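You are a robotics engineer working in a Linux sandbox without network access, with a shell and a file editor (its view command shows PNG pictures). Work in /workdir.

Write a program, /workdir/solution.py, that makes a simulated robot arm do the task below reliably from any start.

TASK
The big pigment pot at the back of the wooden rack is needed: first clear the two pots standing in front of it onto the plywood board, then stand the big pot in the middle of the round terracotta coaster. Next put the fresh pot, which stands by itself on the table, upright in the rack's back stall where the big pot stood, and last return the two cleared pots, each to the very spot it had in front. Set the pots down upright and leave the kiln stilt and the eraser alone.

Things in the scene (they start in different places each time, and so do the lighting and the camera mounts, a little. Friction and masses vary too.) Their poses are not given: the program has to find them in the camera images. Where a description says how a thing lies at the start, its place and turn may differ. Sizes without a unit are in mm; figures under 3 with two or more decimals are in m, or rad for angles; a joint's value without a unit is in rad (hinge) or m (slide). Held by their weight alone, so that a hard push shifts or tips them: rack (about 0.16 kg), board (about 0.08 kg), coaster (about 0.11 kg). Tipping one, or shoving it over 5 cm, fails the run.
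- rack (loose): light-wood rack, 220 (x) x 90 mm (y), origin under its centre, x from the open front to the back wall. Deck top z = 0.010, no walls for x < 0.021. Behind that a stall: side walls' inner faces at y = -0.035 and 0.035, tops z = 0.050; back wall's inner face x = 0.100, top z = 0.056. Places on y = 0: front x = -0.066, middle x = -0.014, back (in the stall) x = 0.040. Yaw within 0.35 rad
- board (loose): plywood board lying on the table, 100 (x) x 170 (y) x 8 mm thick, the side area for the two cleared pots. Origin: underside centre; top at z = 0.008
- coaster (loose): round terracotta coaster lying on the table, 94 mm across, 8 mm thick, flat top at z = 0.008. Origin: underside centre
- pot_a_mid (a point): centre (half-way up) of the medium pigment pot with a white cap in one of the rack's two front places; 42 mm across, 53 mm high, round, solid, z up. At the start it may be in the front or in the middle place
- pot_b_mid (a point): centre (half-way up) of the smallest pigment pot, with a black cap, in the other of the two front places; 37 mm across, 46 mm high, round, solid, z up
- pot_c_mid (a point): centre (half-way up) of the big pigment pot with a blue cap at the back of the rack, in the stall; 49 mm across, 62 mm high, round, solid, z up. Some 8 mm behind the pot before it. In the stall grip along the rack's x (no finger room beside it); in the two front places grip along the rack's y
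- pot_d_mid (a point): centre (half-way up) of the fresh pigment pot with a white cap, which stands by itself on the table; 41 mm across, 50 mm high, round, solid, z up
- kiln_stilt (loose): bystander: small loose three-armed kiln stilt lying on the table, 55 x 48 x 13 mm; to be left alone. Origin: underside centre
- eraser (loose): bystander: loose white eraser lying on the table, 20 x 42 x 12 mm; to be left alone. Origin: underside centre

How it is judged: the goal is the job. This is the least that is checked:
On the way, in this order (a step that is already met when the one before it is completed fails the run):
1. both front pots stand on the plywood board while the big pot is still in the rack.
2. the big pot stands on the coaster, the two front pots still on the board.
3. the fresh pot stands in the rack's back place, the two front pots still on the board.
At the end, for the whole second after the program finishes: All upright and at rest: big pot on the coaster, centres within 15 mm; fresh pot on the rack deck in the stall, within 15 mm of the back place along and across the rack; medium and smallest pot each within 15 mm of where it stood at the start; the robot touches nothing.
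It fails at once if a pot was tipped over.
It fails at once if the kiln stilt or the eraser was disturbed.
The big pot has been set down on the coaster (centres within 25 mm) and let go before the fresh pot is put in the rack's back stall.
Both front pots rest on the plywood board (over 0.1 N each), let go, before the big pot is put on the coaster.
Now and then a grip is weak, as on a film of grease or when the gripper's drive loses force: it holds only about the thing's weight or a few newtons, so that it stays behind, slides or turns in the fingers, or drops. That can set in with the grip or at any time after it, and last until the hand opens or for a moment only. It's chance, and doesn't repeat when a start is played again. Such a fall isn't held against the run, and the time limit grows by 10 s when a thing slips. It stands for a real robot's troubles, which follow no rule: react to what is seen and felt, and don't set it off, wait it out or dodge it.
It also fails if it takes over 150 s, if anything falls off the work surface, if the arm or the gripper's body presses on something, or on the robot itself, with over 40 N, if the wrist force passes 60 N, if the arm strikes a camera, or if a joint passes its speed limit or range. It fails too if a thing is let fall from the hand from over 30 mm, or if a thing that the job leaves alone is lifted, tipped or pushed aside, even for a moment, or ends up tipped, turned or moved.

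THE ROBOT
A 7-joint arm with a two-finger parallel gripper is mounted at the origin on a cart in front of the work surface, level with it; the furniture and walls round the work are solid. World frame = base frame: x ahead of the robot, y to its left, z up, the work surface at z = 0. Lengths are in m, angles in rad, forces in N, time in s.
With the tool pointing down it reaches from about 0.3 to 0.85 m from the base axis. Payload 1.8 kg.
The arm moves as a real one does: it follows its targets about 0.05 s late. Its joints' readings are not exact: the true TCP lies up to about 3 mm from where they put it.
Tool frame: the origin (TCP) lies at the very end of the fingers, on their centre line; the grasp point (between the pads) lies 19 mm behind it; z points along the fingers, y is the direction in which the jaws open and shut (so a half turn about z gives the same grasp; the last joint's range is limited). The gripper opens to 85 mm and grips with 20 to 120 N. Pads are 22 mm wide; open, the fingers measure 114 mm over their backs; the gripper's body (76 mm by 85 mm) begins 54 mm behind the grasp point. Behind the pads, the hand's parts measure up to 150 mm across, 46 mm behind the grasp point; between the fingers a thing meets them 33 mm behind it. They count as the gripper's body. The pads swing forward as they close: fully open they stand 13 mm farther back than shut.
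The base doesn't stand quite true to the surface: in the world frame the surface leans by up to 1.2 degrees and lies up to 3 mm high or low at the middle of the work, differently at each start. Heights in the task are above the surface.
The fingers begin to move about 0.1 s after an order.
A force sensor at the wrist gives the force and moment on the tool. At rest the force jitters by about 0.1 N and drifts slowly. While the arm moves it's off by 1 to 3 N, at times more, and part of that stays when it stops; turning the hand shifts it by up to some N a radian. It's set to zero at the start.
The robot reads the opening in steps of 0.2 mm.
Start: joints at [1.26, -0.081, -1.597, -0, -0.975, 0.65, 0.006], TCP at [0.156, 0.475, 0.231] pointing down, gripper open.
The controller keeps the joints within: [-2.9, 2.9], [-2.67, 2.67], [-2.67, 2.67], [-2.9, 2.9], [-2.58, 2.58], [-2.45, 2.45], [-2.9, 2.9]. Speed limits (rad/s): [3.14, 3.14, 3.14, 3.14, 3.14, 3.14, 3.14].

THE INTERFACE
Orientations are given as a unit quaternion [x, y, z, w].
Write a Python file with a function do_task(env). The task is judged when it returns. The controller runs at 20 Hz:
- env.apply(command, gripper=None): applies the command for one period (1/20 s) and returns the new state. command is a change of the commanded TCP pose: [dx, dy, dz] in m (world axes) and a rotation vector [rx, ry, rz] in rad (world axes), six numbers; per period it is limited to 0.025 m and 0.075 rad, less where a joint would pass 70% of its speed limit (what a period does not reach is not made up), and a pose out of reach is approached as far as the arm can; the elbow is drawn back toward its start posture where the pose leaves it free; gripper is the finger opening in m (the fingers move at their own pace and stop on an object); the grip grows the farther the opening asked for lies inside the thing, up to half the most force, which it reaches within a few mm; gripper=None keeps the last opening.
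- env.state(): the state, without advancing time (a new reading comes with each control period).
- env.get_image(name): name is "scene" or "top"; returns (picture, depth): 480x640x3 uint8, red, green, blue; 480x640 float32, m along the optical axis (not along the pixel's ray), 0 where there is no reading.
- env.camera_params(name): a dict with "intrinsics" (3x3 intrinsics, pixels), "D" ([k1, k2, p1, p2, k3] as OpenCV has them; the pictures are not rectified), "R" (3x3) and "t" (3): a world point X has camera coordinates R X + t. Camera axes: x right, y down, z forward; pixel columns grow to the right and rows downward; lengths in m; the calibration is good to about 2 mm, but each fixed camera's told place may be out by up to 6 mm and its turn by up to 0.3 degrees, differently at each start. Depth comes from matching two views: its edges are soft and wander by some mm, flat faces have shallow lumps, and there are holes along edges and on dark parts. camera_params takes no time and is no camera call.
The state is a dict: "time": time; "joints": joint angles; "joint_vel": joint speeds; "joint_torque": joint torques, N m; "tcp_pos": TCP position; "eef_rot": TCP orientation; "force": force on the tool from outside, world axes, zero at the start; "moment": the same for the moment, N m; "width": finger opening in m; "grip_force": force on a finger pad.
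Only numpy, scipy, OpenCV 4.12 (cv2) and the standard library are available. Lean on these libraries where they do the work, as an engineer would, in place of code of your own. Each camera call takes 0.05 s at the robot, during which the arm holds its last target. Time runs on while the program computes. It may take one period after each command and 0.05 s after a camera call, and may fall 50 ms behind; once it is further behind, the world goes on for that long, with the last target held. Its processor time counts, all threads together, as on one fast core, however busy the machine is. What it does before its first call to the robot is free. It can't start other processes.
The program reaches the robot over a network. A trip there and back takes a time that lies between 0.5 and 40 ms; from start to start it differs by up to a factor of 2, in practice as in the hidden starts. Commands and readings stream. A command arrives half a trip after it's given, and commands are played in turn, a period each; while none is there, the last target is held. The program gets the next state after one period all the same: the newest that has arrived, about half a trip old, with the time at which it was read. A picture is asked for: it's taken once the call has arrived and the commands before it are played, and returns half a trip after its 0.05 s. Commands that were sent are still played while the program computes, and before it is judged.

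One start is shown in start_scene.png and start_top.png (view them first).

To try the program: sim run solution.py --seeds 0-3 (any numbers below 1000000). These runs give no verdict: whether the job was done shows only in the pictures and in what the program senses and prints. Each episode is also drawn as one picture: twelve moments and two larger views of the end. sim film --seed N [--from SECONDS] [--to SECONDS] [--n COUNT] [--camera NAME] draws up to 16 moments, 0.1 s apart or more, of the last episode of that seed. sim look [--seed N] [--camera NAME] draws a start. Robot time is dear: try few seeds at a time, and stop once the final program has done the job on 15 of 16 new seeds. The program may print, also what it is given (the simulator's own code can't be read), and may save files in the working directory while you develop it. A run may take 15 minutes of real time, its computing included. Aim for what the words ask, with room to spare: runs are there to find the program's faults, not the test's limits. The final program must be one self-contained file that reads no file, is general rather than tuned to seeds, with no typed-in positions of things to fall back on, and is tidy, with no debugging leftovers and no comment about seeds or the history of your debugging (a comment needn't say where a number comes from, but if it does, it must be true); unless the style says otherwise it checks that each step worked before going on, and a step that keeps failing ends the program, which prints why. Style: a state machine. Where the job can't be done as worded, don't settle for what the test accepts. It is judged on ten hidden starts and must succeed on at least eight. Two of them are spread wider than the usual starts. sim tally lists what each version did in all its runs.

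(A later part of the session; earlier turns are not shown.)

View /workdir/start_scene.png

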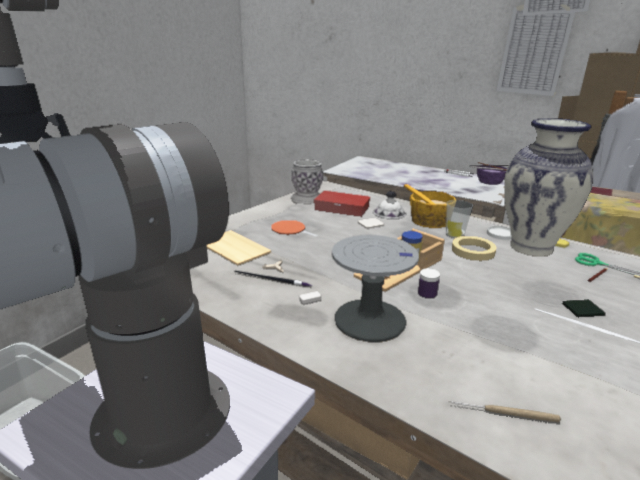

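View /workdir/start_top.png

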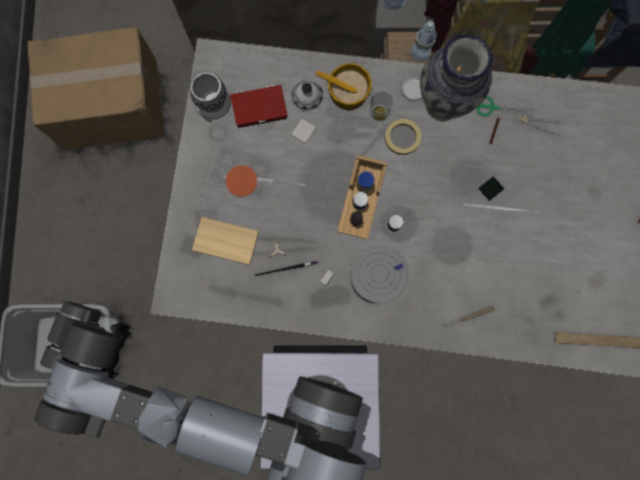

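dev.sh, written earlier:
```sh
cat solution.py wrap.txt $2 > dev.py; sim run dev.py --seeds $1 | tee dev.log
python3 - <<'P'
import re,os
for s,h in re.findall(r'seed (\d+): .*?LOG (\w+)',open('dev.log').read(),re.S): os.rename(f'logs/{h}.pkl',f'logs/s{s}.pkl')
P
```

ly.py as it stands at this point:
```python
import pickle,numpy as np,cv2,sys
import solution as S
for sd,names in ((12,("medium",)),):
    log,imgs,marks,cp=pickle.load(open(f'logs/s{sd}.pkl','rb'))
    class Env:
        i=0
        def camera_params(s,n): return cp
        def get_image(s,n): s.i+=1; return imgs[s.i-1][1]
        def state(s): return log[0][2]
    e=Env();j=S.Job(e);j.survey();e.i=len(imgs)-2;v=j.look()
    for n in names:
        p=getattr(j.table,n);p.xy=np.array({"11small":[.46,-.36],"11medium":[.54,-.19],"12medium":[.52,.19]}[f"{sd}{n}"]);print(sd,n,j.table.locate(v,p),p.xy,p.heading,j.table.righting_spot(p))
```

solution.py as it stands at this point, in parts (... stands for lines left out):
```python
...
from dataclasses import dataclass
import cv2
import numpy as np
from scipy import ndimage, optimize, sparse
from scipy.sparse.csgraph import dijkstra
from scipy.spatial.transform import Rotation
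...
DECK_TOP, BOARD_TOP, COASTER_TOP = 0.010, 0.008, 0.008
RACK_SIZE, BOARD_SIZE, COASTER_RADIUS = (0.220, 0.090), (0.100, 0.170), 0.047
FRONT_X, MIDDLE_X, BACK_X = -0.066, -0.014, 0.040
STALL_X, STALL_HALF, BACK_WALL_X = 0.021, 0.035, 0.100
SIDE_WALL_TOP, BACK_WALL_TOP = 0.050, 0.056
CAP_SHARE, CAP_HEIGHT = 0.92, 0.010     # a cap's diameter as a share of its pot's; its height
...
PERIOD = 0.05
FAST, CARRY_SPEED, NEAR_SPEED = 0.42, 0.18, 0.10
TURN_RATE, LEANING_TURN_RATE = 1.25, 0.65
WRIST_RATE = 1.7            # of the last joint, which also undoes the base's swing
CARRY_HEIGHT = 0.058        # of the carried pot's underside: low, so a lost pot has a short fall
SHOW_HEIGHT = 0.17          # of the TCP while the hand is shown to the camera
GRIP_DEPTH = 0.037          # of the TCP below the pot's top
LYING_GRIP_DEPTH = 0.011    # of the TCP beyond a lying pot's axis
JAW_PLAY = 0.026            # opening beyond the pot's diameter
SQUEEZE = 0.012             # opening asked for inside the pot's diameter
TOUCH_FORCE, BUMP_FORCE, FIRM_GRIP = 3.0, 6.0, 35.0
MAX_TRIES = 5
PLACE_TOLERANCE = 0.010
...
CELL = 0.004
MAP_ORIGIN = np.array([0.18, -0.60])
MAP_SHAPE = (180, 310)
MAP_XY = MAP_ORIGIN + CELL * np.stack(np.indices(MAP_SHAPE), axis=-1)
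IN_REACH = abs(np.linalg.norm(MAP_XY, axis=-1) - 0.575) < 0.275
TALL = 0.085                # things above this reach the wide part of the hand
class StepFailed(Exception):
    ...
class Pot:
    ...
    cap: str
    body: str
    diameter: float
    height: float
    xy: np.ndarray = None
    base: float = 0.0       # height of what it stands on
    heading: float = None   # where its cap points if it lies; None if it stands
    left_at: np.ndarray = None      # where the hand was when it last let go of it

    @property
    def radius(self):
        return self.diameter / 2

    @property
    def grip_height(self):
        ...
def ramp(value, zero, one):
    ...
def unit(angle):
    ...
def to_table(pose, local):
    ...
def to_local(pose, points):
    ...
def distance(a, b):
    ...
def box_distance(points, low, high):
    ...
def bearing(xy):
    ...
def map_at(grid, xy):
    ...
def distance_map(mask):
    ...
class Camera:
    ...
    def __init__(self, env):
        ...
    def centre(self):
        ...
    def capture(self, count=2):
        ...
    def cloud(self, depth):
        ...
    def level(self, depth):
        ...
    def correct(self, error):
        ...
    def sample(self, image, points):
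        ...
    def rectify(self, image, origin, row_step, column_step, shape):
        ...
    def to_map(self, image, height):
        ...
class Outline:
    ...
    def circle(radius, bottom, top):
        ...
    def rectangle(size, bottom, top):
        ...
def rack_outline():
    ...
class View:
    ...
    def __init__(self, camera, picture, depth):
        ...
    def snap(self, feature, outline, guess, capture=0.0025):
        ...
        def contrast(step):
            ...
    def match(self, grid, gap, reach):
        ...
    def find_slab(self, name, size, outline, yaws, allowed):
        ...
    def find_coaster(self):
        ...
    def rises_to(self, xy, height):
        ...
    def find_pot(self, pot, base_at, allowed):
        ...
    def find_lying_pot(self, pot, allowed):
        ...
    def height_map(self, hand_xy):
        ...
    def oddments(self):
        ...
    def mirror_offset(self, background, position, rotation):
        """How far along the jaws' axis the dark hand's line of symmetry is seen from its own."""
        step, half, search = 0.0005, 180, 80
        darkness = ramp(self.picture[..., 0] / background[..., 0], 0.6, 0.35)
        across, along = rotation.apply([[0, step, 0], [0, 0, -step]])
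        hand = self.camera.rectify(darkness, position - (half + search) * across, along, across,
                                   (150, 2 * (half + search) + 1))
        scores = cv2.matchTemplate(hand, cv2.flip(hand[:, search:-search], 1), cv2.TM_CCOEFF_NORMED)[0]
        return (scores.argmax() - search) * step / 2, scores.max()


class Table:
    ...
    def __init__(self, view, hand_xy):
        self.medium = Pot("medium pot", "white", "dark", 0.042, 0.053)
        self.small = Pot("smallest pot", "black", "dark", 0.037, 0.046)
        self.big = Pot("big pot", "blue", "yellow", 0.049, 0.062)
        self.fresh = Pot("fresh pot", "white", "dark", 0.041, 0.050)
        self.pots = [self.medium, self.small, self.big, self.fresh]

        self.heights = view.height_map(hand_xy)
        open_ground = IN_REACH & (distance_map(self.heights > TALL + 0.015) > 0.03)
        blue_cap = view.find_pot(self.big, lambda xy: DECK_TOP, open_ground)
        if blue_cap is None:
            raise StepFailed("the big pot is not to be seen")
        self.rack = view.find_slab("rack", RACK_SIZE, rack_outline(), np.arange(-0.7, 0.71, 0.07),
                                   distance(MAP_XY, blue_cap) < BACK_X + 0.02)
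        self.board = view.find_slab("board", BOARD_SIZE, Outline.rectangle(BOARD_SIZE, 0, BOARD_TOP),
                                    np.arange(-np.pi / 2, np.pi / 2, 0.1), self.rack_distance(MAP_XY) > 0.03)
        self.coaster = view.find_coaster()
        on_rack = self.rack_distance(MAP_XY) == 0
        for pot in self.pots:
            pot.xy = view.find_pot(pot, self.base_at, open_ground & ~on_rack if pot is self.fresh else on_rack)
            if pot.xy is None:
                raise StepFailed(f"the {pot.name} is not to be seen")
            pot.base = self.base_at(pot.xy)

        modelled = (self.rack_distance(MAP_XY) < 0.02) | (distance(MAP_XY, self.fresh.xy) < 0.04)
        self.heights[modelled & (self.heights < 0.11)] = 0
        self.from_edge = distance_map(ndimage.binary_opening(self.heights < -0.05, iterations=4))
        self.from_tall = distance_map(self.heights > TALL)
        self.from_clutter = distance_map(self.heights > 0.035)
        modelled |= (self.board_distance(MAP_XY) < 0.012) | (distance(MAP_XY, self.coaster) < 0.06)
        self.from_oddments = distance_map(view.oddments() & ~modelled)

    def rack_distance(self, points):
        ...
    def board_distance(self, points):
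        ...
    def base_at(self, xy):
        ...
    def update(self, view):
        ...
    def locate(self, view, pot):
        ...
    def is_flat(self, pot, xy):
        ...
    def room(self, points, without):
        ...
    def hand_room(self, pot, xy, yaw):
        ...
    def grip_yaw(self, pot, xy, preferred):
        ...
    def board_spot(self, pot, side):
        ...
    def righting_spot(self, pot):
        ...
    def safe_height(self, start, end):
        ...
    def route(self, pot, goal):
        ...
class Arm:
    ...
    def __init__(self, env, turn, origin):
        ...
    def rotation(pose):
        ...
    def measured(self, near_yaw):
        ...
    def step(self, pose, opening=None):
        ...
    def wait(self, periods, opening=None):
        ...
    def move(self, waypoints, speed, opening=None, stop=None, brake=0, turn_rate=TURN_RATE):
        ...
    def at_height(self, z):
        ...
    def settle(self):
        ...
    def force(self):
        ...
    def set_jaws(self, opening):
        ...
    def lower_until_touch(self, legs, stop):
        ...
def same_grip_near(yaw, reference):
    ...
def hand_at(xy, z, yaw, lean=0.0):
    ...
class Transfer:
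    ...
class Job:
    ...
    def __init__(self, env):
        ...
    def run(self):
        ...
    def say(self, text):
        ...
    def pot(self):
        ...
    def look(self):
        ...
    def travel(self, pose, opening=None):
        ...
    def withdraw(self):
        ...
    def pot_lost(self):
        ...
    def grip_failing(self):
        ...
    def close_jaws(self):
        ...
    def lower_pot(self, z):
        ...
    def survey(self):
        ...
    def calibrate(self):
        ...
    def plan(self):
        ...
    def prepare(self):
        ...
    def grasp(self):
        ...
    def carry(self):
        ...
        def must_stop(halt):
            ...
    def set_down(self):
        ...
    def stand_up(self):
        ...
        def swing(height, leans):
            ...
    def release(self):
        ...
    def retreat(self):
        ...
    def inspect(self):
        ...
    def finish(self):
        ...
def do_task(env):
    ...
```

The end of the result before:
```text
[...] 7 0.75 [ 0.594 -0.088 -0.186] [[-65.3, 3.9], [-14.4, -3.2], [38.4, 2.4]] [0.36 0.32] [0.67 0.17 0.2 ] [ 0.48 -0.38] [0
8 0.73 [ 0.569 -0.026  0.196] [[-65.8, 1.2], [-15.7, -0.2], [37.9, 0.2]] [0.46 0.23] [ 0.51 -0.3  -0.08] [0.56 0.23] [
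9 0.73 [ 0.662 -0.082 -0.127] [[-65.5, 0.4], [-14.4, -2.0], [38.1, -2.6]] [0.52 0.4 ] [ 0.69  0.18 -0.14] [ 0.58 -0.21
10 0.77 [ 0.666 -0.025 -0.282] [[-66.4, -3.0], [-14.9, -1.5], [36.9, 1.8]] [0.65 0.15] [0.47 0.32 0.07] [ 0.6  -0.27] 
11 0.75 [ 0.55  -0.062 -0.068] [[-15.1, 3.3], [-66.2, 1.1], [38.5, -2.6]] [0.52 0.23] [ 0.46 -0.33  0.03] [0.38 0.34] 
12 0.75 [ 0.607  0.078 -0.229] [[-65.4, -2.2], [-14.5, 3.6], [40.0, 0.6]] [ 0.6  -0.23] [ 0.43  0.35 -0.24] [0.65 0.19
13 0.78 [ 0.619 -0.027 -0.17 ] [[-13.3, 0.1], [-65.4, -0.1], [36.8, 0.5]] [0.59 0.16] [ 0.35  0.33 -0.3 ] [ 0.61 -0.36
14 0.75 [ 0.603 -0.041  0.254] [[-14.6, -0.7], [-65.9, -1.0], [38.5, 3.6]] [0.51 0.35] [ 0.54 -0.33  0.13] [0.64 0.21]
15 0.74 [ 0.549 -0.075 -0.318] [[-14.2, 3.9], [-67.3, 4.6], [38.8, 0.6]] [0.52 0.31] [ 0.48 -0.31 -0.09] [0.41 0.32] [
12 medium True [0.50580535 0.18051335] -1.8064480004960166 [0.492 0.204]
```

```bash
cd /workdir; sed -i 's/lambda xy: DECK_TOP, open_ground)/lambda xy: DECK_TOP, IN_REACH)/' solution.py; cat > marg.py <<'E'
import pickle,numpy as np,cv2,glob
import solution as S
R={}
ofp=S.View.find_pot; osn=S.View.snap; last={}
def sn(s,*a): r=osn(s,*a); last['c']=r[1]; return r
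def fp(s,pot,base_at,allowed):
    xy=ofp(s,pot,base_at,allowed)
    if xy is not None:
        h=s.points[S.distance(s.points[:,:2],xy)<.013,2]; g=s.camera.to_map(s.colours[pot.cap],pot.height+.008)
        R.setdefault(pot.name,[]).append((1e3*(np.percentile(h,75)-base_at(xy)-pot.height) if len(h) else 0,len(h),last['c'],np.percentile(g[S.distance(S.MAP_XY,xy)<.55*pot.radius],15)))
    return xy
S.View.find_pot=fp;S.View.snap=sn
for sd in range(11):
    log,imgs,marks,cp=pickle.load(open(f'logs/s{sd}.pkl','rb'))
    class Env:
        i=0
        def camera_params(s,n): return cp
        def get_image(s,n): s.i+=1; return imgs[s.i-1][1]
        def state(s): return log[0][2]
    e=Env();j=S.Job(e);j.survey();T=j.table
    for i in range(7,len(imgs)-1,2):
        e.i=i;v=j.look()
        for p in T.pots:
            if p.cap!='white' or p is T.medium: 
                if v.find_pot(p,T.base_at,S.IN_REACH&(T.from_clutter>.01)) is None: print('miss',sd,i,p.name)
for k,v in R.items(): v=np.array(v);print(k,len(v),np.round(v.min(0),2),np.round(v.max(0),2),np.round(v.mean(0),2),np.round(v.std(0),2))
E
python3 marg.py
```

```text
big pot 90 [-9.21 57.    0.94  1.  ] [ 5.93 90.    0.96  1.  ] [-0.85 68.8   0.95  1.  ] [3.23 7.1  0.   0.  ]
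medium pot 79 [-13.96  50.     0.71   0.73] [ 2.82 91.    0.85  1.  ] [-5.41 67.82  0.79  0.86] [3.77 7.32 0.03 0.06]
smallest pot 79 [-12.38  58.     0.68   0.59] [ 1.53 94.    0.86  0.88] [-5.78 72.62  0.81  0.8 ] [3.48 9.08 0.04 0.07]
fresh pot 11 [-9.84 58.    0.62  0.72] [ 0.77 80.    0.82  1.  ] [-3.38 69.36  0.71  0.85] [3.26 6.77 0.06 0.09]
```

```bash
cd /workdir; awk 'length>115{print FILENAME": "FNR": "length}' solution.py; sed -n '1,60p;/^class Table/,$p' solution.py
```

```text
solution.py: 801: 116
"""Swap the big pigment pot at the back of the rack for the fresh one.

A state machine runs six transfers. Each is planned from a fresh top-camera picture, felt
through the fingers and the wrist while it runs, and checked in the next picture.

All geometry is in the table frame: the base frame tilted and raised to lie in the work
surface. A hand pose is (x, y, z, yaw, roll, lean) of the TCP; zero roll and lean point the
fingers straight down, and lean turns the hand about the jaws' axis.
"""
from dataclasses import dataclass

import cv2
import numpy as np
from scipy import ndimage, optimize, sparse
from scipy.sparse.csgraph import dijkstra
from scipy.spatial.transform import Rotation

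cv2.setNumThreads(1)

# Things
DECK_TOP, BOARD_TOP, COASTER_TOP = 0.010, 0.008, 0.008
RACK_SIZE, BOARD_SIZE, COASTER_RADIUS = (0.220, 0.090), (0.100, 0.170), 0.047
FRONT_X, MIDDLE_X, BACK_X = -0.066, -0.014, 0.040
STALL_X, STALL_HALF, BACK_WALL_X = 0.021, 0.035, 0.100
SIDE_WALL_TOP, BACK_WALL_TOP = 0.050, 0.056
CAP_SHARE, CAP_HEIGHT = 0.92, 0.010     # a cap's diameter as a share of its pot's; its height

# Motion
PERIOD = 0.05
FAST, CARRY_SPEED, NEAR_SPEED = 0.42, 0.18, 0.10
TURN_RATE, LEANING_TURN_RATE = 1.25, 0.65
WRIST_RATE = 1.7            # of the last joint, which also undoes the base's swing
CARRY_HEIGHT = 0.058        # of the carried pot's underside: low, so a lost pot has a short fall
SHOW_HEIGHT = 0.17          # of the TCP while the hand is shown to the camera
GRIP_DEPTH = 0.037          # of the TCP below the pot's top
LYING_GRIP_DEPTH = 0.011    # of the TCP beyond a lying pot's axis
JAW_PLAY = 0.026            # opening beyond the pot's diameter
SQUEEZE = 0.012             # opening asked for inside the pot's diameter
TOUCH_FORCE, BUMP_FORCE, FIRM_GRIP = 3.0, 6.0, 35.0
MAX_TRIES = 5
PLACE_TOLERANCE = 0.010

# Map of the table within reach: rows run along x, columns along y
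CELL = 0.004
MAP_ORIGIN = np.array([0.18, -0.60])
MAP_SHAPE = (180, 310)
MAP_XY = MAP_ORIGIN + CELL * np.stack(np.indices(MAP_SHAPE), axis=-1)
IN_REACH = abs(np.linalg.norm(MAP_XY, axis=-1) - 0.575) < 0.275
TALL = 0.085                # things above this reach the wide part of the hand


class StepFailed(Exception):
    """The job cannot go on; the message says why."""


@dataclass(eq=False)
class Pot:
    name: str
    cap: str
    body: str
class Table:
    """What is known to be where, and the planning that follows from it."""

    def __init__(self, view, hand_xy):
        self.medium = Pot("medium pot", "white", "dark", 0.042, 0.053)
        self.small = Pot("smallest pot", "black", "dark", 0.037, 0.046)
        self.big = Pot("big pot", "blue", "yellow", 0.049, 0.062)
        self.fresh = Pot("fresh pot", "white", "dark", 0.041, 0.050)
        self.pots = [self.medium, self.small, self.big, self.fresh]

        self.heights = view.height_map(hand_xy)
        open_ground = IN_REACH & (distance_map(self.heights > TALL + 0.015) > 0.03)
        blue_cap = view.find_pot(self.big, lambda xy: DECK_TOP, IN_REACH)
        if blue_cap is None:
            raise StepFailed("the big pot is not to be seen")
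        self.rack = view.find_slab("rack", RACK_SIZE, rack_outline(), np.arange(-0.7, 0.71, 0.07),
                                   distance(MAP_XY, blue_cap) < BACK_X + 0.02)
        self.board = view.find_slab("board", BOARD_SIZE, Outline.rectangle(BOARD_SIZE, 0, BOARD_TOP),
                                    np.arange(-np.pi / 2, np.pi / 2, 0.1), self.rack_distance(MAP_XY) > 0.03)
        self.coaster = view.find_coaster()
        on_rack = self.rack_distance(MAP_XY) == 0
        for pot in self.pots:
            pot.xy = view.find_pot(pot, self.base_at, open_ground & ~on_rack if pot is self.fresh else on_rack)
            if pot.xy is None:
                raise StepFailed(f"the {pot.name} is not to be seen")
            pot.base = self.base_at(pot.xy)

        modelled = (self.rack_distance(MAP_XY) < 0.02) | (distance(MAP_XY, self.fresh.xy) < 0.04)
        self.heights[modelled & (self.heights < 0.11)] = 0
        self.from_edge = distance_map(ndimage.binary_opening(self.heights < -0.05, iterations=4))
        self.from_tall = distance_map(self.heights > TALL)
        self.from_clutter = distance_map(self.heights > 0.035)
        modelled |= (self.board_distance(MAP_XY) < 0.012) | (distance(MAP_XY, self.coaster) < 0.06)
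        self.from_oddments = distance_map(view.oddments() & ~modelled)

    def rack_distance(self, points):
        half = np.array(RACK_SIZE) / 2
        return box_distance(to_local(self.rack, points), -half, half)

    def board_distance(self, points):
        half = np.array(BOARD_SIZE) / 2
        return box_distance(to_local(self.board, points), -half, half)

    def base_at(self, xy):
        if self.rack_distance(xy) == 0:
            return DECK_TOP
        if self.board_distance(xy) == 0:
            return BOARD_TOP
        return COASTER_TOP if distance(xy, self.coaster) < COASTER_RADIUS else 0.0

    def update(self, view):
        """Follow the rack, the board and the coaster, should they have been nudged."""
        for pose, feature, outline in (
                (self.rack, view.wood, rack_outline()),
                (self.board, view.wood, Outline.rectangle(BOARD_SIZE, 0, BOARD_TOP)),
                (self.coaster, view.terracotta, Outline.circle(COASTER_RADIUS, 0, COASTER_TOP))):
            found, contrast = view.snap(feature, outline, pose)
            if contrast > 0.5:
                pose[:] = found

    def locate(self, view, pot):
        """Find a pot where it should be or, failing that, round about; True if found."""
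        free = IN_REACH & (self.from_clutter > 0.01)
        for other in self.pots:
            if other is not pot:
                free &= distance(MAP_XY, other.xy) > other.radius
        for radius in (0.025, 0.12, 0.35):
            allowed = free & (distance(MAP_XY, pot.xy) < radius)
            xy, heading = view.find_pot(pot, self.base_at, allowed), None
            if xy is None and radius > 0.1 and (lying := view.find_lying_pot(pot, allowed)) is not None:
                xy, heading = lying[:2], lying[2]
            if xy is not None:
                pot.xy, pot.heading, pot.base = xy, heading, self.base_at(xy)
                return True
        return False

    def is_flat(self, pot, xy):
        """Whether the pot could be stood at xy, on one level and clear of everything."""
        rim = xy + (pot.radius + 0.006) * unit(np.linspace(0, 2 * np.pi, 12, endpoint=False))
        return (len({self.base_at(point) for point in rim}) == 1
                and min(self.room(rim, pot).min(), map_at(self.from_oddments, rim).min() - 0.015) > 0.004)

    def room(self, points, without):
        """Distance to the nearest wall, pot or clutter that a low finger or pot would meet."""
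        local = to_local(self.rack, points)
        local[:, 1] = abs(local[:, 1])
        corner = np.array(RACK_SIZE) / 2
        gaps = [map_at(self.from_clutter, points),
                box_distance(local, [STALL_X, STALL_HALF], corner),
                box_distance(local, [BACK_WALL_X, 0], corner)]
        gaps += [distance(points, pot.xy) - pot.radius for pot in self.pots if pot is not without]
        return np.min(gaps, axis=0)

    def hand_room(self, pot, xy, yaw):
        """Least clearance of the open hand round a pot at xy."""
        x, y = unit(yaw), unit(yaw + np.pi / 2)
        reach = pot.radius + JAW_PLAY / 2
        fingers = np.array([xy + side * out * y + edge * x for side in (-1, 1)
                            for out in (reach, reach + 0.016) for edge in (-0.012, 0, 0.012)])
        knuckles = np.array([xy + side * 0.075 * y + edge * x for side in (-1, 1) for edge in (-0.02, 0.02)])
        return min(self.room(fingers, pot).min(),
                   self.room(knuckles, pot).min() + 0.015,
                   map_at(self.from_oddments, fingers).min() + 0.010,
                   map_at(self.from_tall, knuckles).min() - 0.005)

    def grip_yaw(self, pot, xy, preferred):
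        """The hand's yaw for taking or leaving a pot at xy, close to the preferred one."""
        along, across = to_local(self.rack, xy)
        if abs(across) < 0.015 and FRONT_X - 0.015 < along < BACK_WALL_X:
            yaws = self.rack[2] + (np.pi / 2 if along > STALL_X else 0) + np.pi * np.arange(-1, 2)
        else:
            yaws = preferred + np.linspace(-np.pi, np.pi, 49)
        yaws = yaws[abs(yaws - bearing(xy)) < 2.4]
        return max(yaws, key=lambda yaw: min(self.hand_room(pot, xy, yaw), 0.025)
                   - 0.002 * abs(yaw - preferred))

    def board_spot(self, pot, side):
        """A spot well inside one half of the board that keeps the hand off tall things."""
        local = np.array([[x, side * y] for x in (0, -0.008, 0.008, -0.016, 0.016)
                          for y in (0.040, 0.034, 0.048)])
        spots = to_table(self.board, local)
        return spots[np.argmax(np.minimum(map_at(self.from_tall, spots) - 0.065,
                                          np.minimum(self.room(spots, pot), 0.04)))]

    def righting_spot(self, pot):
        """The nearest bare spot where the hand can lean both ways across the line of reach."""
        spots = MAP_XY[::3, ::3].reshape(-1, 2)
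        spots = spots[abs(distance(spots, 0) - 0.57) < 0.12]
        across = unit(bearing(spots.T) + np.pi / 2)
        slack = [self.rack_distance(spots) - 0.055, self.board_distance(spots) - 0.055,
                 distance(spots, self.coaster) - COASTER_RADIUS - 0.055,
                 map_at(self.from_oddments, spots) - 0.05, map_at(self.from_edge, spots) - 0.08]
        slack += [self.room(spots + d * across, pot) - 0.07 for d in np.linspace(-0.07, 0.07, 5)]
        slack += [map_at(self.from_tall, spots + d * across) - 0.09 for d in np.linspace(-0.24, 0.24, 9)]
        return spots[np.argmax(30 * np.minimum(np.min(slack, axis=0), 0) - distance(spots, pot.xy))]

    def safe_height(self, start, end):
        """A TCP height that clears everything along a straight way."""
        way = np.linspace(start, end, 40)
        near = distance(MAP_XY[self.heights > TALL][:, None], way).min(axis=1, initial=1) < 0.11
        return self.heights[self.heights > TALL][near].max(initial=TALL) + 0.04

    def route(self, pot, goal):
        """A way for the carried pot that keeps clear of things and does not pass over oddments."""
        points = MAP_XY[::2, ::2].reshape(-1, 2)
        gap = np.minimum(self.room(points, pot) - pot.radius, map_at(self.from_tall, points) - 0.065)
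        reach = distance(points, 0)
        cost = (1 + 20 * np.exp(-np.maximum(gap, -0.03) / 0.010)
                + 4 * np.exp(-(map_at(self.from_oddments, points) / 0.04) ** 2)
                + 20 * ((reach < 0.36) | (reach > 0.80) | (map_at(self.from_edge, points) < 0.05)))
        index = np.arange(len(points)).reshape(MAP_XY[::2, ::2].shape[:2])
        inner = index[2:-2, 2:-2].ravel()
        hops = [(0, 1), (1, 0), (1, 1), (1, -1), (1, 2), (2, 1), (1, -2), (2, -1)]
        tails = np.tile(inner, len(hops))
        heads = np.concatenate([inner + rows * index.shape[1] + columns for rows, columns in hops])
        weights = distance(points[tails], points[heads]) * (cost[tails] + cost[heads])
        graph = sparse.csr_matrix((weights, (tails, heads)), shape=(len(points),) * 2)
        node, last = distance(points, pot.xy).argmin(), distance(points, goal).argmin()
        following = dijkstra(graph, directed=False, indices=last, return_predecessors=True)[1]
        way = []
        while following[node] >= 0:
            node = following[node]
            way.append(points[node])
        return np.array([pot.xy, *way[:-1], goal])


# ---------------------------------------------------------------- moving

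class Arm:
    """Smooth motion between hand poses in the table frame."""

    def __init__(self, env, turn, origin):
        self.env, self.turn, self.origin = env, turn, origin
        self.state = env.state()
        self.pose = self.measured(bearing(self.state["tcp_pos"]))

    @staticmethod
    def rotation(pose):
        return Rotation.from_euler("ZXY", pose[3:]) * Rotation.from_euler("x", np.pi)

    def measured(self, near_yaw):
        hand = self.turn.inv() * Rotation.from_quat(self.state["eef_rot"])
        angles = (hand * Rotation.from_euler("x", np.pi)).as_euler("ZXY")
        angles[0] += 2 * np.pi * np.round((near_yaw - angles[0]) / (2 * np.pi))
        return np.r_[self.turn.inv().apply(self.state["tcp_pos"] - self.origin), angles]

    def step(self, pose, opening=None):
        change = [pose[:3] - self.pose[:3], (self.rotation(pose) * self.rotation(self.pose).inv()).as_rotvec()]
        self.state = self.env.apply(self.turn.apply(change).ravel(), opening)
        self.pose = np.array(pose, float)

    def wait(self, periods, opening=None):
        for _ in range(periods):
            self.step(self.pose, opening)

    def move(self, waypoints, speed, opening=None, stop=None, brake=0, turn_rate=TURN_RATE):
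        """Pass through poses, rounding the corners; False if `stop` cut the move short.

        `stop` is given the pose at which braking over `brake` periods would end.
        """
        corners = np.vstack([self.pose, *waypoints])
        poses = np.vstack([np.linspace(a, b, 8, endpoint=False) for a, b in zip(corners, corners[1:])]
                          + [corners[-1]])
        legs = np.diff(poses, axis=0)
        durations = np.max([distance(legs[:, :3], 0) / speed, distance(legs[:, 3:], 0) / turn_rate,
                            abs(legs[:, 3] - np.diff(bearing(poses.T))) / WRIST_RATE], axis=0)
        times = np.r_[0, np.cumsum(durations)]
        window = np.hanning(12)[1:-1]
        ticks = PERIOD * np.arange(2 - len(window), times[-1] / PERIOD + len(window))
        track = np.transpose([np.convolve(np.interp(ticks, times, axis), window / window.sum(), "valid")
                              for axis in poses.T])
        coasting = np.cumsum(np.cos(np.linspace(0, np.pi / 2, brake + 1)) ** 2) - 1
        for index, pose in enumerate(track):
            self.step(pose, opening)
            if stop is not None:
                halt = np.transpose([np.interp(index + coasting, range(len(track)), axis) for axis in track.T])
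                if stop(halt[-1]):
                    for slowing in halt[1:]:
                        self.step(slowing)
                    return False
        return True

    def at_height(self, z):
        return np.r_[self.pose[:2], z, self.pose[3:]]

    def settle(self):
        """Come to rest and make up for whatever the controller did not reach."""
        goal = self.pose
        for _ in range(3):
            self.wait(3)
            for _ in range(20):
                if abs(self.state["joint_vel"]).max() < 0.015:
                    break
                self.wait(1)
            reached = self.measured(goal[3])
            if distance(reached[:3], goal[:3]) < 0.002 and distance(reached[3:], goal[3:]) < 0.008:
                return
            self.pose = reached
            self.move([goal], NEAR_SPEED)
        if distance(reached[:3], goal[:3]) > 0.005:
            raise StepFailed(f"the arm cannot reach {np.round(goal[:3], 3)}")

    def force(self):
        """The wrist force at rest."""
        readings = []
        for _ in range(3):
            self.wait(1)
            readings.append(self.state["force"])
        return np.mean(readings, axis=0)

    def set_jaws(self, opening):
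        """Order an opening and wait until the fingers have stopped."""
        self.wait(4, opening)
        for _ in range(30):
            before = self.state["width"]
            self.wait(1)
            if abs(self.state["width"] - before) < 0.0003:
                break

    def lower_until_touch(self, legs, stop):
        """Go down by (height, speed) legs until something bears the hand; True if it does."""
        rest = self.force()[2]
        for floor, speed in legs:
            while self.pose[2] > floor and not stop():
                self.step(self.at_height(self.pose[2] - speed * PERIOD))
                if self.state["force"][2] - rest > TOUCH_FORCE:
                    self.step(self.at_height(self.pose[2] + 1.5 * speed * PERIOD))
                    return True
        return False


def same_grip_near(yaw, reference):
    """The yaw nearest the reference that gives the same grip, as a half turn does."""
    return yaw + np.pi * np.round((reference - yaw) / np.pi)


def hand_at(xy, z, yaw, lean=0.0):
    return np.r_[xy, z, yaw, 0.0, lean]


# ---------------------------------------------------------------- the job

@dataclass
class Transfer:
    pot: Pot
    where: str
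    goal: object            # returns the spot, as the table is now
    tries: int = 0


class Job:
    """The state machine: each state is a method that returns the next one."""

    def __init__(self, env):
        self.env = env
        self.camera = Camera(env)
        self.arm = self.table = self.view = self.lookout = None
        self.transfers, self.placed = [], {}
        self.goal = self.yaw = self.end_yaw = self.route = self.grip_width = None

    def run(self):
        state = self.survey
        while state is not None:
            state = state()

    def say(self, text):
        print(f"{self.arm.state['time']:6.1f} s  {text}")

    @property
    def pot(self):
        return self.transfers[0].pot

    def look(self):
        return View(self.camera, *self.camera.capture())

    def travel(self, pose, opening=None):
        """Take the empty hand up, across and down to a pose."""
        arm = self.arm
        z = self.table.safe_height(arm.pose[:2], pose[:2])
        arm.move([arm.at_height(max(z, arm.pose[2])), np.r_[pose[:2], max(z, pose[2]), pose[3:]], pose],
                 FAST, opening)

    def withdraw(self):
        """Go to where the arm hides nothing from the camera."""
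        swing = bearing(self.lookout)
        self.travel(hand_at(self.lookout[:2], self.lookout[2], np.clip(self.arm.pose[3], swing - 2, swing + 1)))

    def pot_lost(self):
        return self.arm.state["width"] < self.grip_width - 0.006

    def grip_failing(self):
        """The pads have lost force, or the pot has slid down to its narrower cap."""
        return self.arm.state["grip_force"] < FIRM_GRIP or self.arm.state["width"] < self.grip_width - 0.0015

    def close_jaws(self):
        """Grip the pot; True if the hold is firm."""
        self.arm.set_jaws(self.pot.diameter - SQUEEZE)
        self.grip_width = self.arm.state["width"]
        firm = abs(self.grip_width - self.pot.diameter) < 0.007 and not self.grip_failing()
        if not firm:
            self.say(f"the jaws have no firm hold of the {self.pot.name}")
        return firm

    def lower_pot(self, z):
        """Lower the held pot, which should touch down with the TCP at height z."""
        return self.arm.lower_until_touch([(z + 0.007, 0.035), (z - 0.007, 0.012)], stop=self.pot_lost)

    # States

    def survey(self):
        """Find the surface and the things on it."""
        picture, depth = self.camera.capture(3)
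        self.arm = Arm(self.env, *self.camera.level(depth))
        self.lookout = self.arm.pose[:3].copy()
        self.view = View(self.camera, picture, depth)
        self.table = Table(self.view, self.lookout[:2])
        return self.calibrate

    def calibrate(self):
        """Show the camera the open hand, leaning two ways, to measure the camera's offset."""
        arm, camera, table = self.arm, self.camera, self.table
        red = camera.to_map(self.view.picture[..., 0], SHOW_HEIGHT)
        dark = ndimage.gaussian_filter((red < 0.6 * np.median(red)).astype(float), 0.05 / CELL)
        unfit = 10 * dark + distance(MAP_XY, table.rack[:2]) + (table.from_tall < 0.14)
        unfit += abs(distance(MAP_XY, 0) - 0.58) > 0.05
        spot = MAP_XY.reshape(-1, 2)[unfit.argmin()]
        spot = np.append(spot, max(SHOW_HEIGHT, table.safe_height(self.lookout[:2], spot)))
        ray = spot - camera.centre

        axes, offsets = [], []
        for turn in (-0.8, 0.8, -1.1, 1.1):
            yaw = bearing(spot) + turn
            # This roll puts the camera in the hand's plane of symmetry.
            roll = np.arctan2(ray[:2] @ unit(yaw + np.pi / 2), -ray[2])
            arm.move([np.r_[spot, yaw, roll, -0.8]], 0.3, turn_rate=LEANING_TURN_RATE)
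            arm.settle()
            view, pose = self.look(), arm.measured(yaw)
            offset, symmetry = view.mirror_offset(self.view.picture, pose[:3], arm.rotation(pose))
            if symmetry > 0.8:
                axes.append(arm.rotation(pose).apply([0, 1, 0])[:2])
                offsets.append(offset)
            if len(axes) > 1 and np.linalg.svd(axes)[1][-1] > 0.5:
                break
        else:
            raise StepFailed("the camera cannot make out the hand")
        error = np.linalg.lstsq(np.array(axes), offsets, rcond=None)[0]
        camera.correct(np.append(error, 0))
        self.say(f"camera offset {np.round(1000 * error, 1)} mm")
        arm.move([hand_at(spot[:2], spot[2], bearing(spot))], FAST, turn_rate=LEANING_TURN_RATE)
        arm.settle()
        self.view = View(camera, self.view.picture, self.view.depth)
        self.table = Table(self.view, self.lookout[:2])
        return self.plan

    def plan(self):
        """List the six transfers."""
        table = self.table
        front, middle = sorted([table.medium, table.small], key=lambda p: to_local(table.rack, p.xy)[0])
        homes = {pot: pot.xy.copy() for pot in (front, middle)}
        far_side = -np.sign(to_local(table.board, table.rack[:2])[1]) or 1
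        self.transfers = [
            Transfer(front, "on the board", lambda: table.board_spot(front, far_side)),
            Transfer(middle, "on the board", lambda: table.board_spot(middle, -far_side)),
            Transfer(table.big, "on the coaster", lambda: table.coaster),
            Transfer(table.fresh, "in the stall", lambda: to_table(table.rack, [BACK_X, 0])),
            Transfer(middle, "back in the middle place", lambda: homes[middle]),
            Transfer(front, "back in the front place", lambda: homes[front])]
        return self.prepare

    def prepare(self):
        """Choose the route and the hand's yaw at both ends; a lying pot goes to be righted first."""
        table, pot, transfer = self.table, self.pot, self.transfers[0]
        transfer.tries += 1
        if transfer.tries > MAX_TRIES:
            raise StepFailed(f"{MAX_TRIES} tries did not get the {pot.name} {transfer.where}")
        self.goal = transfer.goal().copy()
        if pot.heading is None:
            end = self.goal
            self.yaw = table.grip_yaw(pot, pot.xy, table.grip_yaw(pot, end, bearing(pot.xy)))
            self.end_yaw = table.grip_yaw(pot, end, self.yaw)
        else:
            end = table.righting_spot(pot)
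            self.yaw = same_grip_near(pot.heading, bearing(pot.xy))
            self.end_yaw = bearing(end) + np.copysign(np.pi / 2, self.yaw - bearing(end))
        self.route = table.route(pot, end)
        return self.grasp

    def grasp(self):
        """Go down round the pot and close the jaws."""
        arm, pot = self.arm, self.pot
        # The arm repeats its own position better than the camera can tell it.
        unmoved = self.transfers[0].tries == 1 and pot.left_at is not None and distance(pot.left_at, pot.xy) < 0.007
        z = pot.base + pot.grip_height
        self.travel(hand_at(pot.left_at if unmoved else pot.xy, z + GRIP_DEPTH + 0.03, self.yaw),
                    pot.diameter + JAW_PLAY)
        arm.settle()
        rest = arm.force()
        if not arm.move([arm.at_height(z)], 0.07, stop=lambda _: distance(arm.state["force"], rest) > BUMP_FORCE):
            self.say(f"the fingers met something on their way down to the {pot.name}")
            if pot.heading is None or arm.pose[2] > z + 0.006:
                return self.retreat
            arm.move([arm.at_height(arm.measured(0)[2] + 0.003)], NEAR_SPEED)
        return self.carry if self.close_jaws() else self.release

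    def carry(self):
        """Lift the pot and take it along the route, minding the grip."""
        arm, pot = self.arm, self.pot
        z = CARRY_HEIGHT + pot.grip_height
        covered = np.r_[0, np.cumsum(distance(self.route[1:], self.route[:-1]))]
        yaws = self.yaw + (self.end_yaw - self.yaw) * ramp(covered / max(covered[-1], 1e-6), 0.15, 0.85)

        def must_stop(halt):
            return self.pot_lost() or self.grip_failing() and self.table.is_flat(pot, halt[:2])

        # Braking is gentle: a sudden stop would flick a falling pot over.
        if arm.move([arm.at_height(z)], NEAR_SPEED, stop=lambda _: self.grip_failing()):
            arm.move([hand_at(xy, z, yaw) for xy, yaw in zip(self.route[1:], yaws[1:])], CARRY_SPEED,
                     stop=must_stop, brake=10)
        return self.set_down

    def set_down(self):
        """Lower the pot until it is borne: at its goal, or on the way if the grip is failing."""
        arm, pot = self.arm, self.pot
        if not self.grip_failing():
            arm.settle()
        elif not self.pot_lost():
            self.say(f"the grip on the {pot.name} is failing")
        touched = self.lower_pot(self.table.base_at(arm.pose[:2]) + pot.grip_height)
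        pot.xy, pot.left_at = arm.pose[:2], arm.measured(0)[:2]
        if self.pot_lost():
            self.say(f"the {pot.name} slipped out of the fingers")
            return self.retreat
        if not touched:
            self.say(f"the {pot.name} was not felt to touch down")
        if pot.heading is not None and distance(pot.xy, self.route[-1]) < 0.005:
            return self.stand_up
        return self.release

    def stand_up(self):
        """Grip the lying pot again, leaning toward its cap, and swing it a quarter turn upright."""
        arm, pot = self.arm, self.pot
        lean = np.copysign(np.pi / 4, np.cos(pot.heading - self.yaw))
        axis = arm.pose[2] + LYING_GRIP_DEPTH + 0.002

        def swing(height, leans):
            arm.move([hand_at(pot.xy - LYING_GRIP_DEPTH * np.sin(angle) * unit(self.end_yaw),
                              height - LYING_GRIP_DEPTH * np.cos(angle), self.end_yaw, angle)
                      for angle in leans], NEAR_SPEED, turn_rate=LEANING_TURN_RATE)
            arm.settle()

        arm.set_jaws(pot.diameter + 0.008)
        swing(axis, [lean / 2, lean])
        if self.close_jaws():
            swing(axis + 0.028, [lean, 0, -lean])
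            self.lower_pot(arm.pose[2] - 0.028 + pot.height / 2 - pot.radius)
        arm.set_jaws(pot.diameter + JAW_PLAY)
        arm.move([arm.at_height(0.1), hand_at(pot.xy, 0.11, self.end_yaw)], 0.15, turn_rate=LEANING_TURN_RATE)
        return self.retreat

    def release(self):
        """Open the jaws and rise clear of the pot."""
        self.arm.set_jaws(self.pot.diameter + JAW_PLAY)
        return self.retreat

    def retreat(self):
        """Rise straight up and leave the camera's view."""
        self.arm.move([self.arm.at_height(max(self.arm.pose[2], 0.095))], 0.15)
        self.withdraw()
        return self.inspect

    def inspect(self):
        """See where the pots stand, and go on, try again or finish."""
        table, pot, transfer = self.table, self.pot, self.transfers[0]
        self.view = self.look()
        table.update(self.view)
        for other in sorted(table.pots, key=lambda p: p is pot):
            if not table.locate(self.view, other):
                raise StepFailed(f"the {other.name} is nowhere to be seen")
            if other.heading is not None and other is not pot:
                raise StepFailed(f"the {other.name} has been knocked over")
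        if pot.heading is not None:
            self.say(f"the {pot.name} lies on its side")
            return self.prepare
        miss = distance(pot.xy, self.goal)
        if miss > PLACE_TOLERANCE:
            self.say(f"the {pot.name} stands {1000 * miss:.0f} mm from its goal")
            return self.prepare
        self.say(f"the {pot.name} stands {transfer.where}, {1000 * miss:.1f} mm off")
        self.placed[pot] = self.goal
        self.transfers.pop(0)
        return self.prepare if self.transfers else self.finish

    def finish(self):
        """Make sure that no pot was shifted after it was put in its place."""
        for pot, goal in self.placed.items():
            if distance(pot.xy, goal) > PLACE_TOLERANCE + 0.003:
                raise StepFailed(f"the {pot.name} has been pushed out of its place")
        self.say("all four pots stand upright in their places")
        return None


def do_task(env):
    try:
        Job(env).run()
    except StepFailed as reason:
        print(f"Stopped: {reason}.")
    else:
        print("Done.")
```

```bash
cd /workdir; python3 - <<'E'
s=open('solution.py').read()
def rep(a,b):
    global s
    assert s.count(a)==1,(a,s.count(a)); s=s.replace(a,b)
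def between(a,b,new):
    global s
    i=s.index(a); j=s.index(b,i); s=s[:i]+new+s[j:]
between("    def is_flat(","    def room(",'''    def can_stand(self, pot, xy, yaw):
        """Whether the pot could be let go at xy, on one level and clear of everything."""
        rim = xy + (pot.radius + 0.006) * unit(np.linspace(0, 2 * np.pi, 12, endpoint=False))
        gaps = (self.room(rim, pot).min(), map_at(self.from_oddments, rim).min() - 0.015,
                self.hand_room(pot, xy, yaw))
        return len({self.base_at(point) for point in rim}) == 1 and min(gaps) > 0.004

''')
rep("self.grip_failing() and self.table.is_flat(pot, halt[:2])","(self.grip_failing() and self.table.can_stand(pot, halt[:2], halt[3]))")
rep("# Braking is gentle: a sudden stop would flick a falling pot over.","# Braking is gentle, so as not to shake out a loosely held pot.")
rep("abs(across) < 0.015 and FRONT_X - 0.015 < along < BACK_WALL_X:","abs(across) < 0.015 and min(abs(along - x) for x in (FRONT_X, MIDDLE_X, BACK_X)) < 0.012:")
between("    def lower_until_touch","def same_grip_near",'''    def lower_until_touch(self, expected, stop):
        """Go down until something bears the hand, at about the expected height; True if it does."""
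        rest, early_touches = self.force()[2], 0
        while self.pose[2] > expected - 0.007 and not stop():
            early = self.pose[2] > expected + 0.007
            stride = PERIOD * (0.035 if early and not early_touches else 0.012)
            self.step(self.at_height(self.pose[2] - stride))
            if self.state["force"][2] - rest > TOUCH_FORCE:
                self.step(self.at_height(self.pose[2] + 1.5 * stride))
                # High up it may be sensor noise, so there the force must last or come again.
                if not early or early_touches == 2 or self.force()[2] - rest > 0.7 * TOUCH_FORCE:
                    return True
                early_touches += 1
        return False


''')
between("    def lower_pot(","    # States","")
rep("touched = self.lower_pot(self.table.base_at(arm.pose[:2]) + pot.grip_height)","touched = arm.lower_until_touch(self.table.base_at(arm.pose[:2]) + pot.grip_height, self.pot_lost)")
rep("self.lower_pot(arm.pose[2] - 0.028 + pot.height / 2 - pot.radius)","arm.lower_until_touch(arm.pose[2] - lift + pot.height / 2 - pot.radius, self.pot_lost)")
rep("swing(axis + 0.028,","swing(axis + lift,")
rep("        axis = arm.pose[2] + LYING_GRIP_DEPTH + 0.002\n","        axis, lift = arm.pose[2] + LYING_GRIP_DEPTH + 0.002, 0.028\n")
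rep("        unmoved = self.transfers[0].tries == 1 and pot.left_at is not None and distance(pot.left_at, pot.xy) < 0.007\n","        unmoved = (self.transfers[0].tries == 1 and pot.left_at is not None\n                   and distance(pot.left_at, pot.xy) < 0.007)\n")
rep('"""Open the jaws and rise clear of the pot."""','"""Open the jaws."""')
rep('''"""Rise straight up and leave the camera's view."""''','''"""Rise straight up and get out of the camera's way."""''')
rep("    left_at: np.ndarray = None      # where","    left_at: np.ndarray = None  # where")
open('solution.py','w').write(s)
E
python3 off.py | grep -c 'not to be'; sim run solution.py --seeds 100-103
```

```text
0
seed 100: ran (103.08 s, 1.24 s of it while the program computed)
  peaks (forces smoothed over 0.04 s; joint_speed as a share of its limit): {'wrist_N': 8.23, 'joint_speed': 0.7}
  printed:
      10.2 s  camera offset [-3.7 -7.6] mm
      26.5 s  the smallest pot stands on the board, 1.7 mm off
      40.9 s  the medium pot stands on the board, 0.5 mm off
      55.9 s  the big pot stands on the coaster, 3.7 mm off
      72.0 s  the fresh pot stands in the stall, 0.5 mm off
      86.5 s  the medium pot stands back in the middle place, 2.7 mm off
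     101.6 s  the smallest pot stands back in the front place, 3.0 mm off
     101.6 s  all four pots stand upright in their places
    Done.
seed 101: ran (103.1 s, 1.26 s of it while the program computed)
  peaks (forces smoothed over 0.04 s; joint_speed as a share of its limit): {'wrist_N': 8.75, 'joint_speed': 0.7}
  printed:
      10.2 s  camera offset [-0.7  3. ] mm
      28.0 s  the medium pot stands on the board, 3.2 mm off
      44.0 s  the smallest pot stands on the board, 4.7 mm off
      60.3 s  the big pot stands on the coaster, 2.0 mm off
      74.4 s  the fresh pot stands in the stall, 1.9 mm off
      87.6 s  the smallest pot stands back in the middle place, 1.7 mm off
     101.6 s  the medium pot stands back in the front place, 3.2 mm off
     101.6 s  all four pots stand upright in their places
    Done.
seed 102: ran (97.26 s, 1.23 s of it while the program computed)
  peaks (forces smoothed over 0.04 s; joint_speed as a share of its limit): {'wrist_N': 9.26, 'joint_speed': 0.7}
  printed:
      10.2 s  camera offset [3.6 5.8] mm
      27.9 s  the smallest pot stands on the board, 0.8 mm off
      41.3 s  the medium pot stands on the board, 1.7 mm off
      55.0 s  the big pot stands on the coaster, 2.3 mm off
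      68.5 s  the fresh pot stands in the stall, 3.0 mm off
      81.8 s  the medium pot stands back in the middle place, 1.4 mm off
      95.7 s  the smallest pot stands back in the front place, 1.5 mm off
      95.7 s  all four pots stand upright in their places
    Done.
seed 103: ran (101.92 s, 1.23 s of it while the program computed)
  peaks (forces smoothed over 0.04 s; joint_speed as a share of its limit): {'wrist_N': 10.79, 'joint_speed': 0.7}
  printed:
      10.4 s  camera offset [-0.5 15.1] mm
      28.4 s  the medium pot stands on the board, 4.1 mm off
      43.6 s  the smallest pot stands on the board, 3.2 mm off
      57.6 s  the big pot stands on the coaster, 1.4 mm off
      71.1 s  the fresh pot stands in the stall, 1.4 mm off
      86.9 s  the smallest pot stands back in the middle place, 3.6 mm off
     100.4 s  the medium pot stands back in the front place, 3.0 mm off
     100.4 s  all four pots stand upright in their places
    Done.
seed 100 drawn, picture: /workdir/pics/film_37_100.png
seed 101 drawn, picture: /workdir/pics/film_37_101.png
seed 102 drawn, picture: /workdir/pics/film_37_102.png
seed 103 drawn, picture: /workdir/pics/film_37_103.png
4 run
```

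```bash
cd /workdir; sed -i 's/step, half, search = 0.0005, 180, 80/step, half, search = 0.0005, 210, 120/' solution.py
sed -i "s/WHICH=(6,5,4,3)/WHICH=(4,3)/; s/ST\['at'\]=32+3\*(ST\['k'\]%4)/ST['at']=44/" drop.txt; bash dev.sh 13-14 drop.txt
```

```text
seed 13: ran (108.61 s, 1.93 s of it while the program computed)
  peaks (forces smoothed over 0.04 s; joint_speed as a share of its limit): {'wrist_N': 10.29, 'joint_speed': 0.7}
  printed:
      10.8 s  camera offset [-0.3  5.4] mm
      27.4 s  the smallest pot stands on the board, 7.3 mm off
      41.7 s  the medium pot stands on the board, 8.2 mm off
       DROP at [ 0.566 -0.132]
      50.6 s  the big pot slipped out of the fingers
      53.7 s  the big pot lies on its side
      79.5 s  the big pot stands 142 mm from its goal
      94.8 s  the big pot stands on the coaster, 1.5 mm off
       DROP at [ 0.584 -0.005]
     103.8 s  the fresh pot slipped out of the fingers
    Stopped: the fresh pot is nowhere to be seen.
    LOG b3bd4e
seed 14: ran (128.92 s, 1.52 s of it while the program computed)
  peaks (forces smoothed over 0.04 s; joint_speed as a share of its limit): {'wrist_N': 9.87, 'joint_speed': 0.7}
  printed:
      10.8 s  camera offset [-2.1  9.4] mm
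      30.1 s  the smallest pot stands on the board, 3.1 mm off
      46.5 s  the medium pot stands on the board, 4.2 mm off
      52.7 s  the grip on the big pot is failing
       DROP at [ 0.641 -0.037]
      57.2 s  the big pot stands 238 mm from its goal
      74.5 s  the big pot stands on the coaster, 2.6 mm off
      80.4 s  the grip on the fresh pot is failing
      81.4 s  the fresh pot was not felt to touch down
       DROP at [0.508 0.342]
      84.3 s  the fresh pot stands 406 mm from its goal
      99.0 s  the fresh pot stands in the stall, 0.6 mm off
     112.9 s  the medium pot stands back in the middle place, 3.0 mm off
     127.3 s  the smallest pot stands back in the front place, 1.1 mm off
     127.3 s  all four pots stand upright in their places
    Done.
    LOG 78b34b
seed 13 drawn, picture: /workdir/pics/film_39_13.png
seed 14 drawn, picture: /workdir/pics/film_39_14.png
2 run
```

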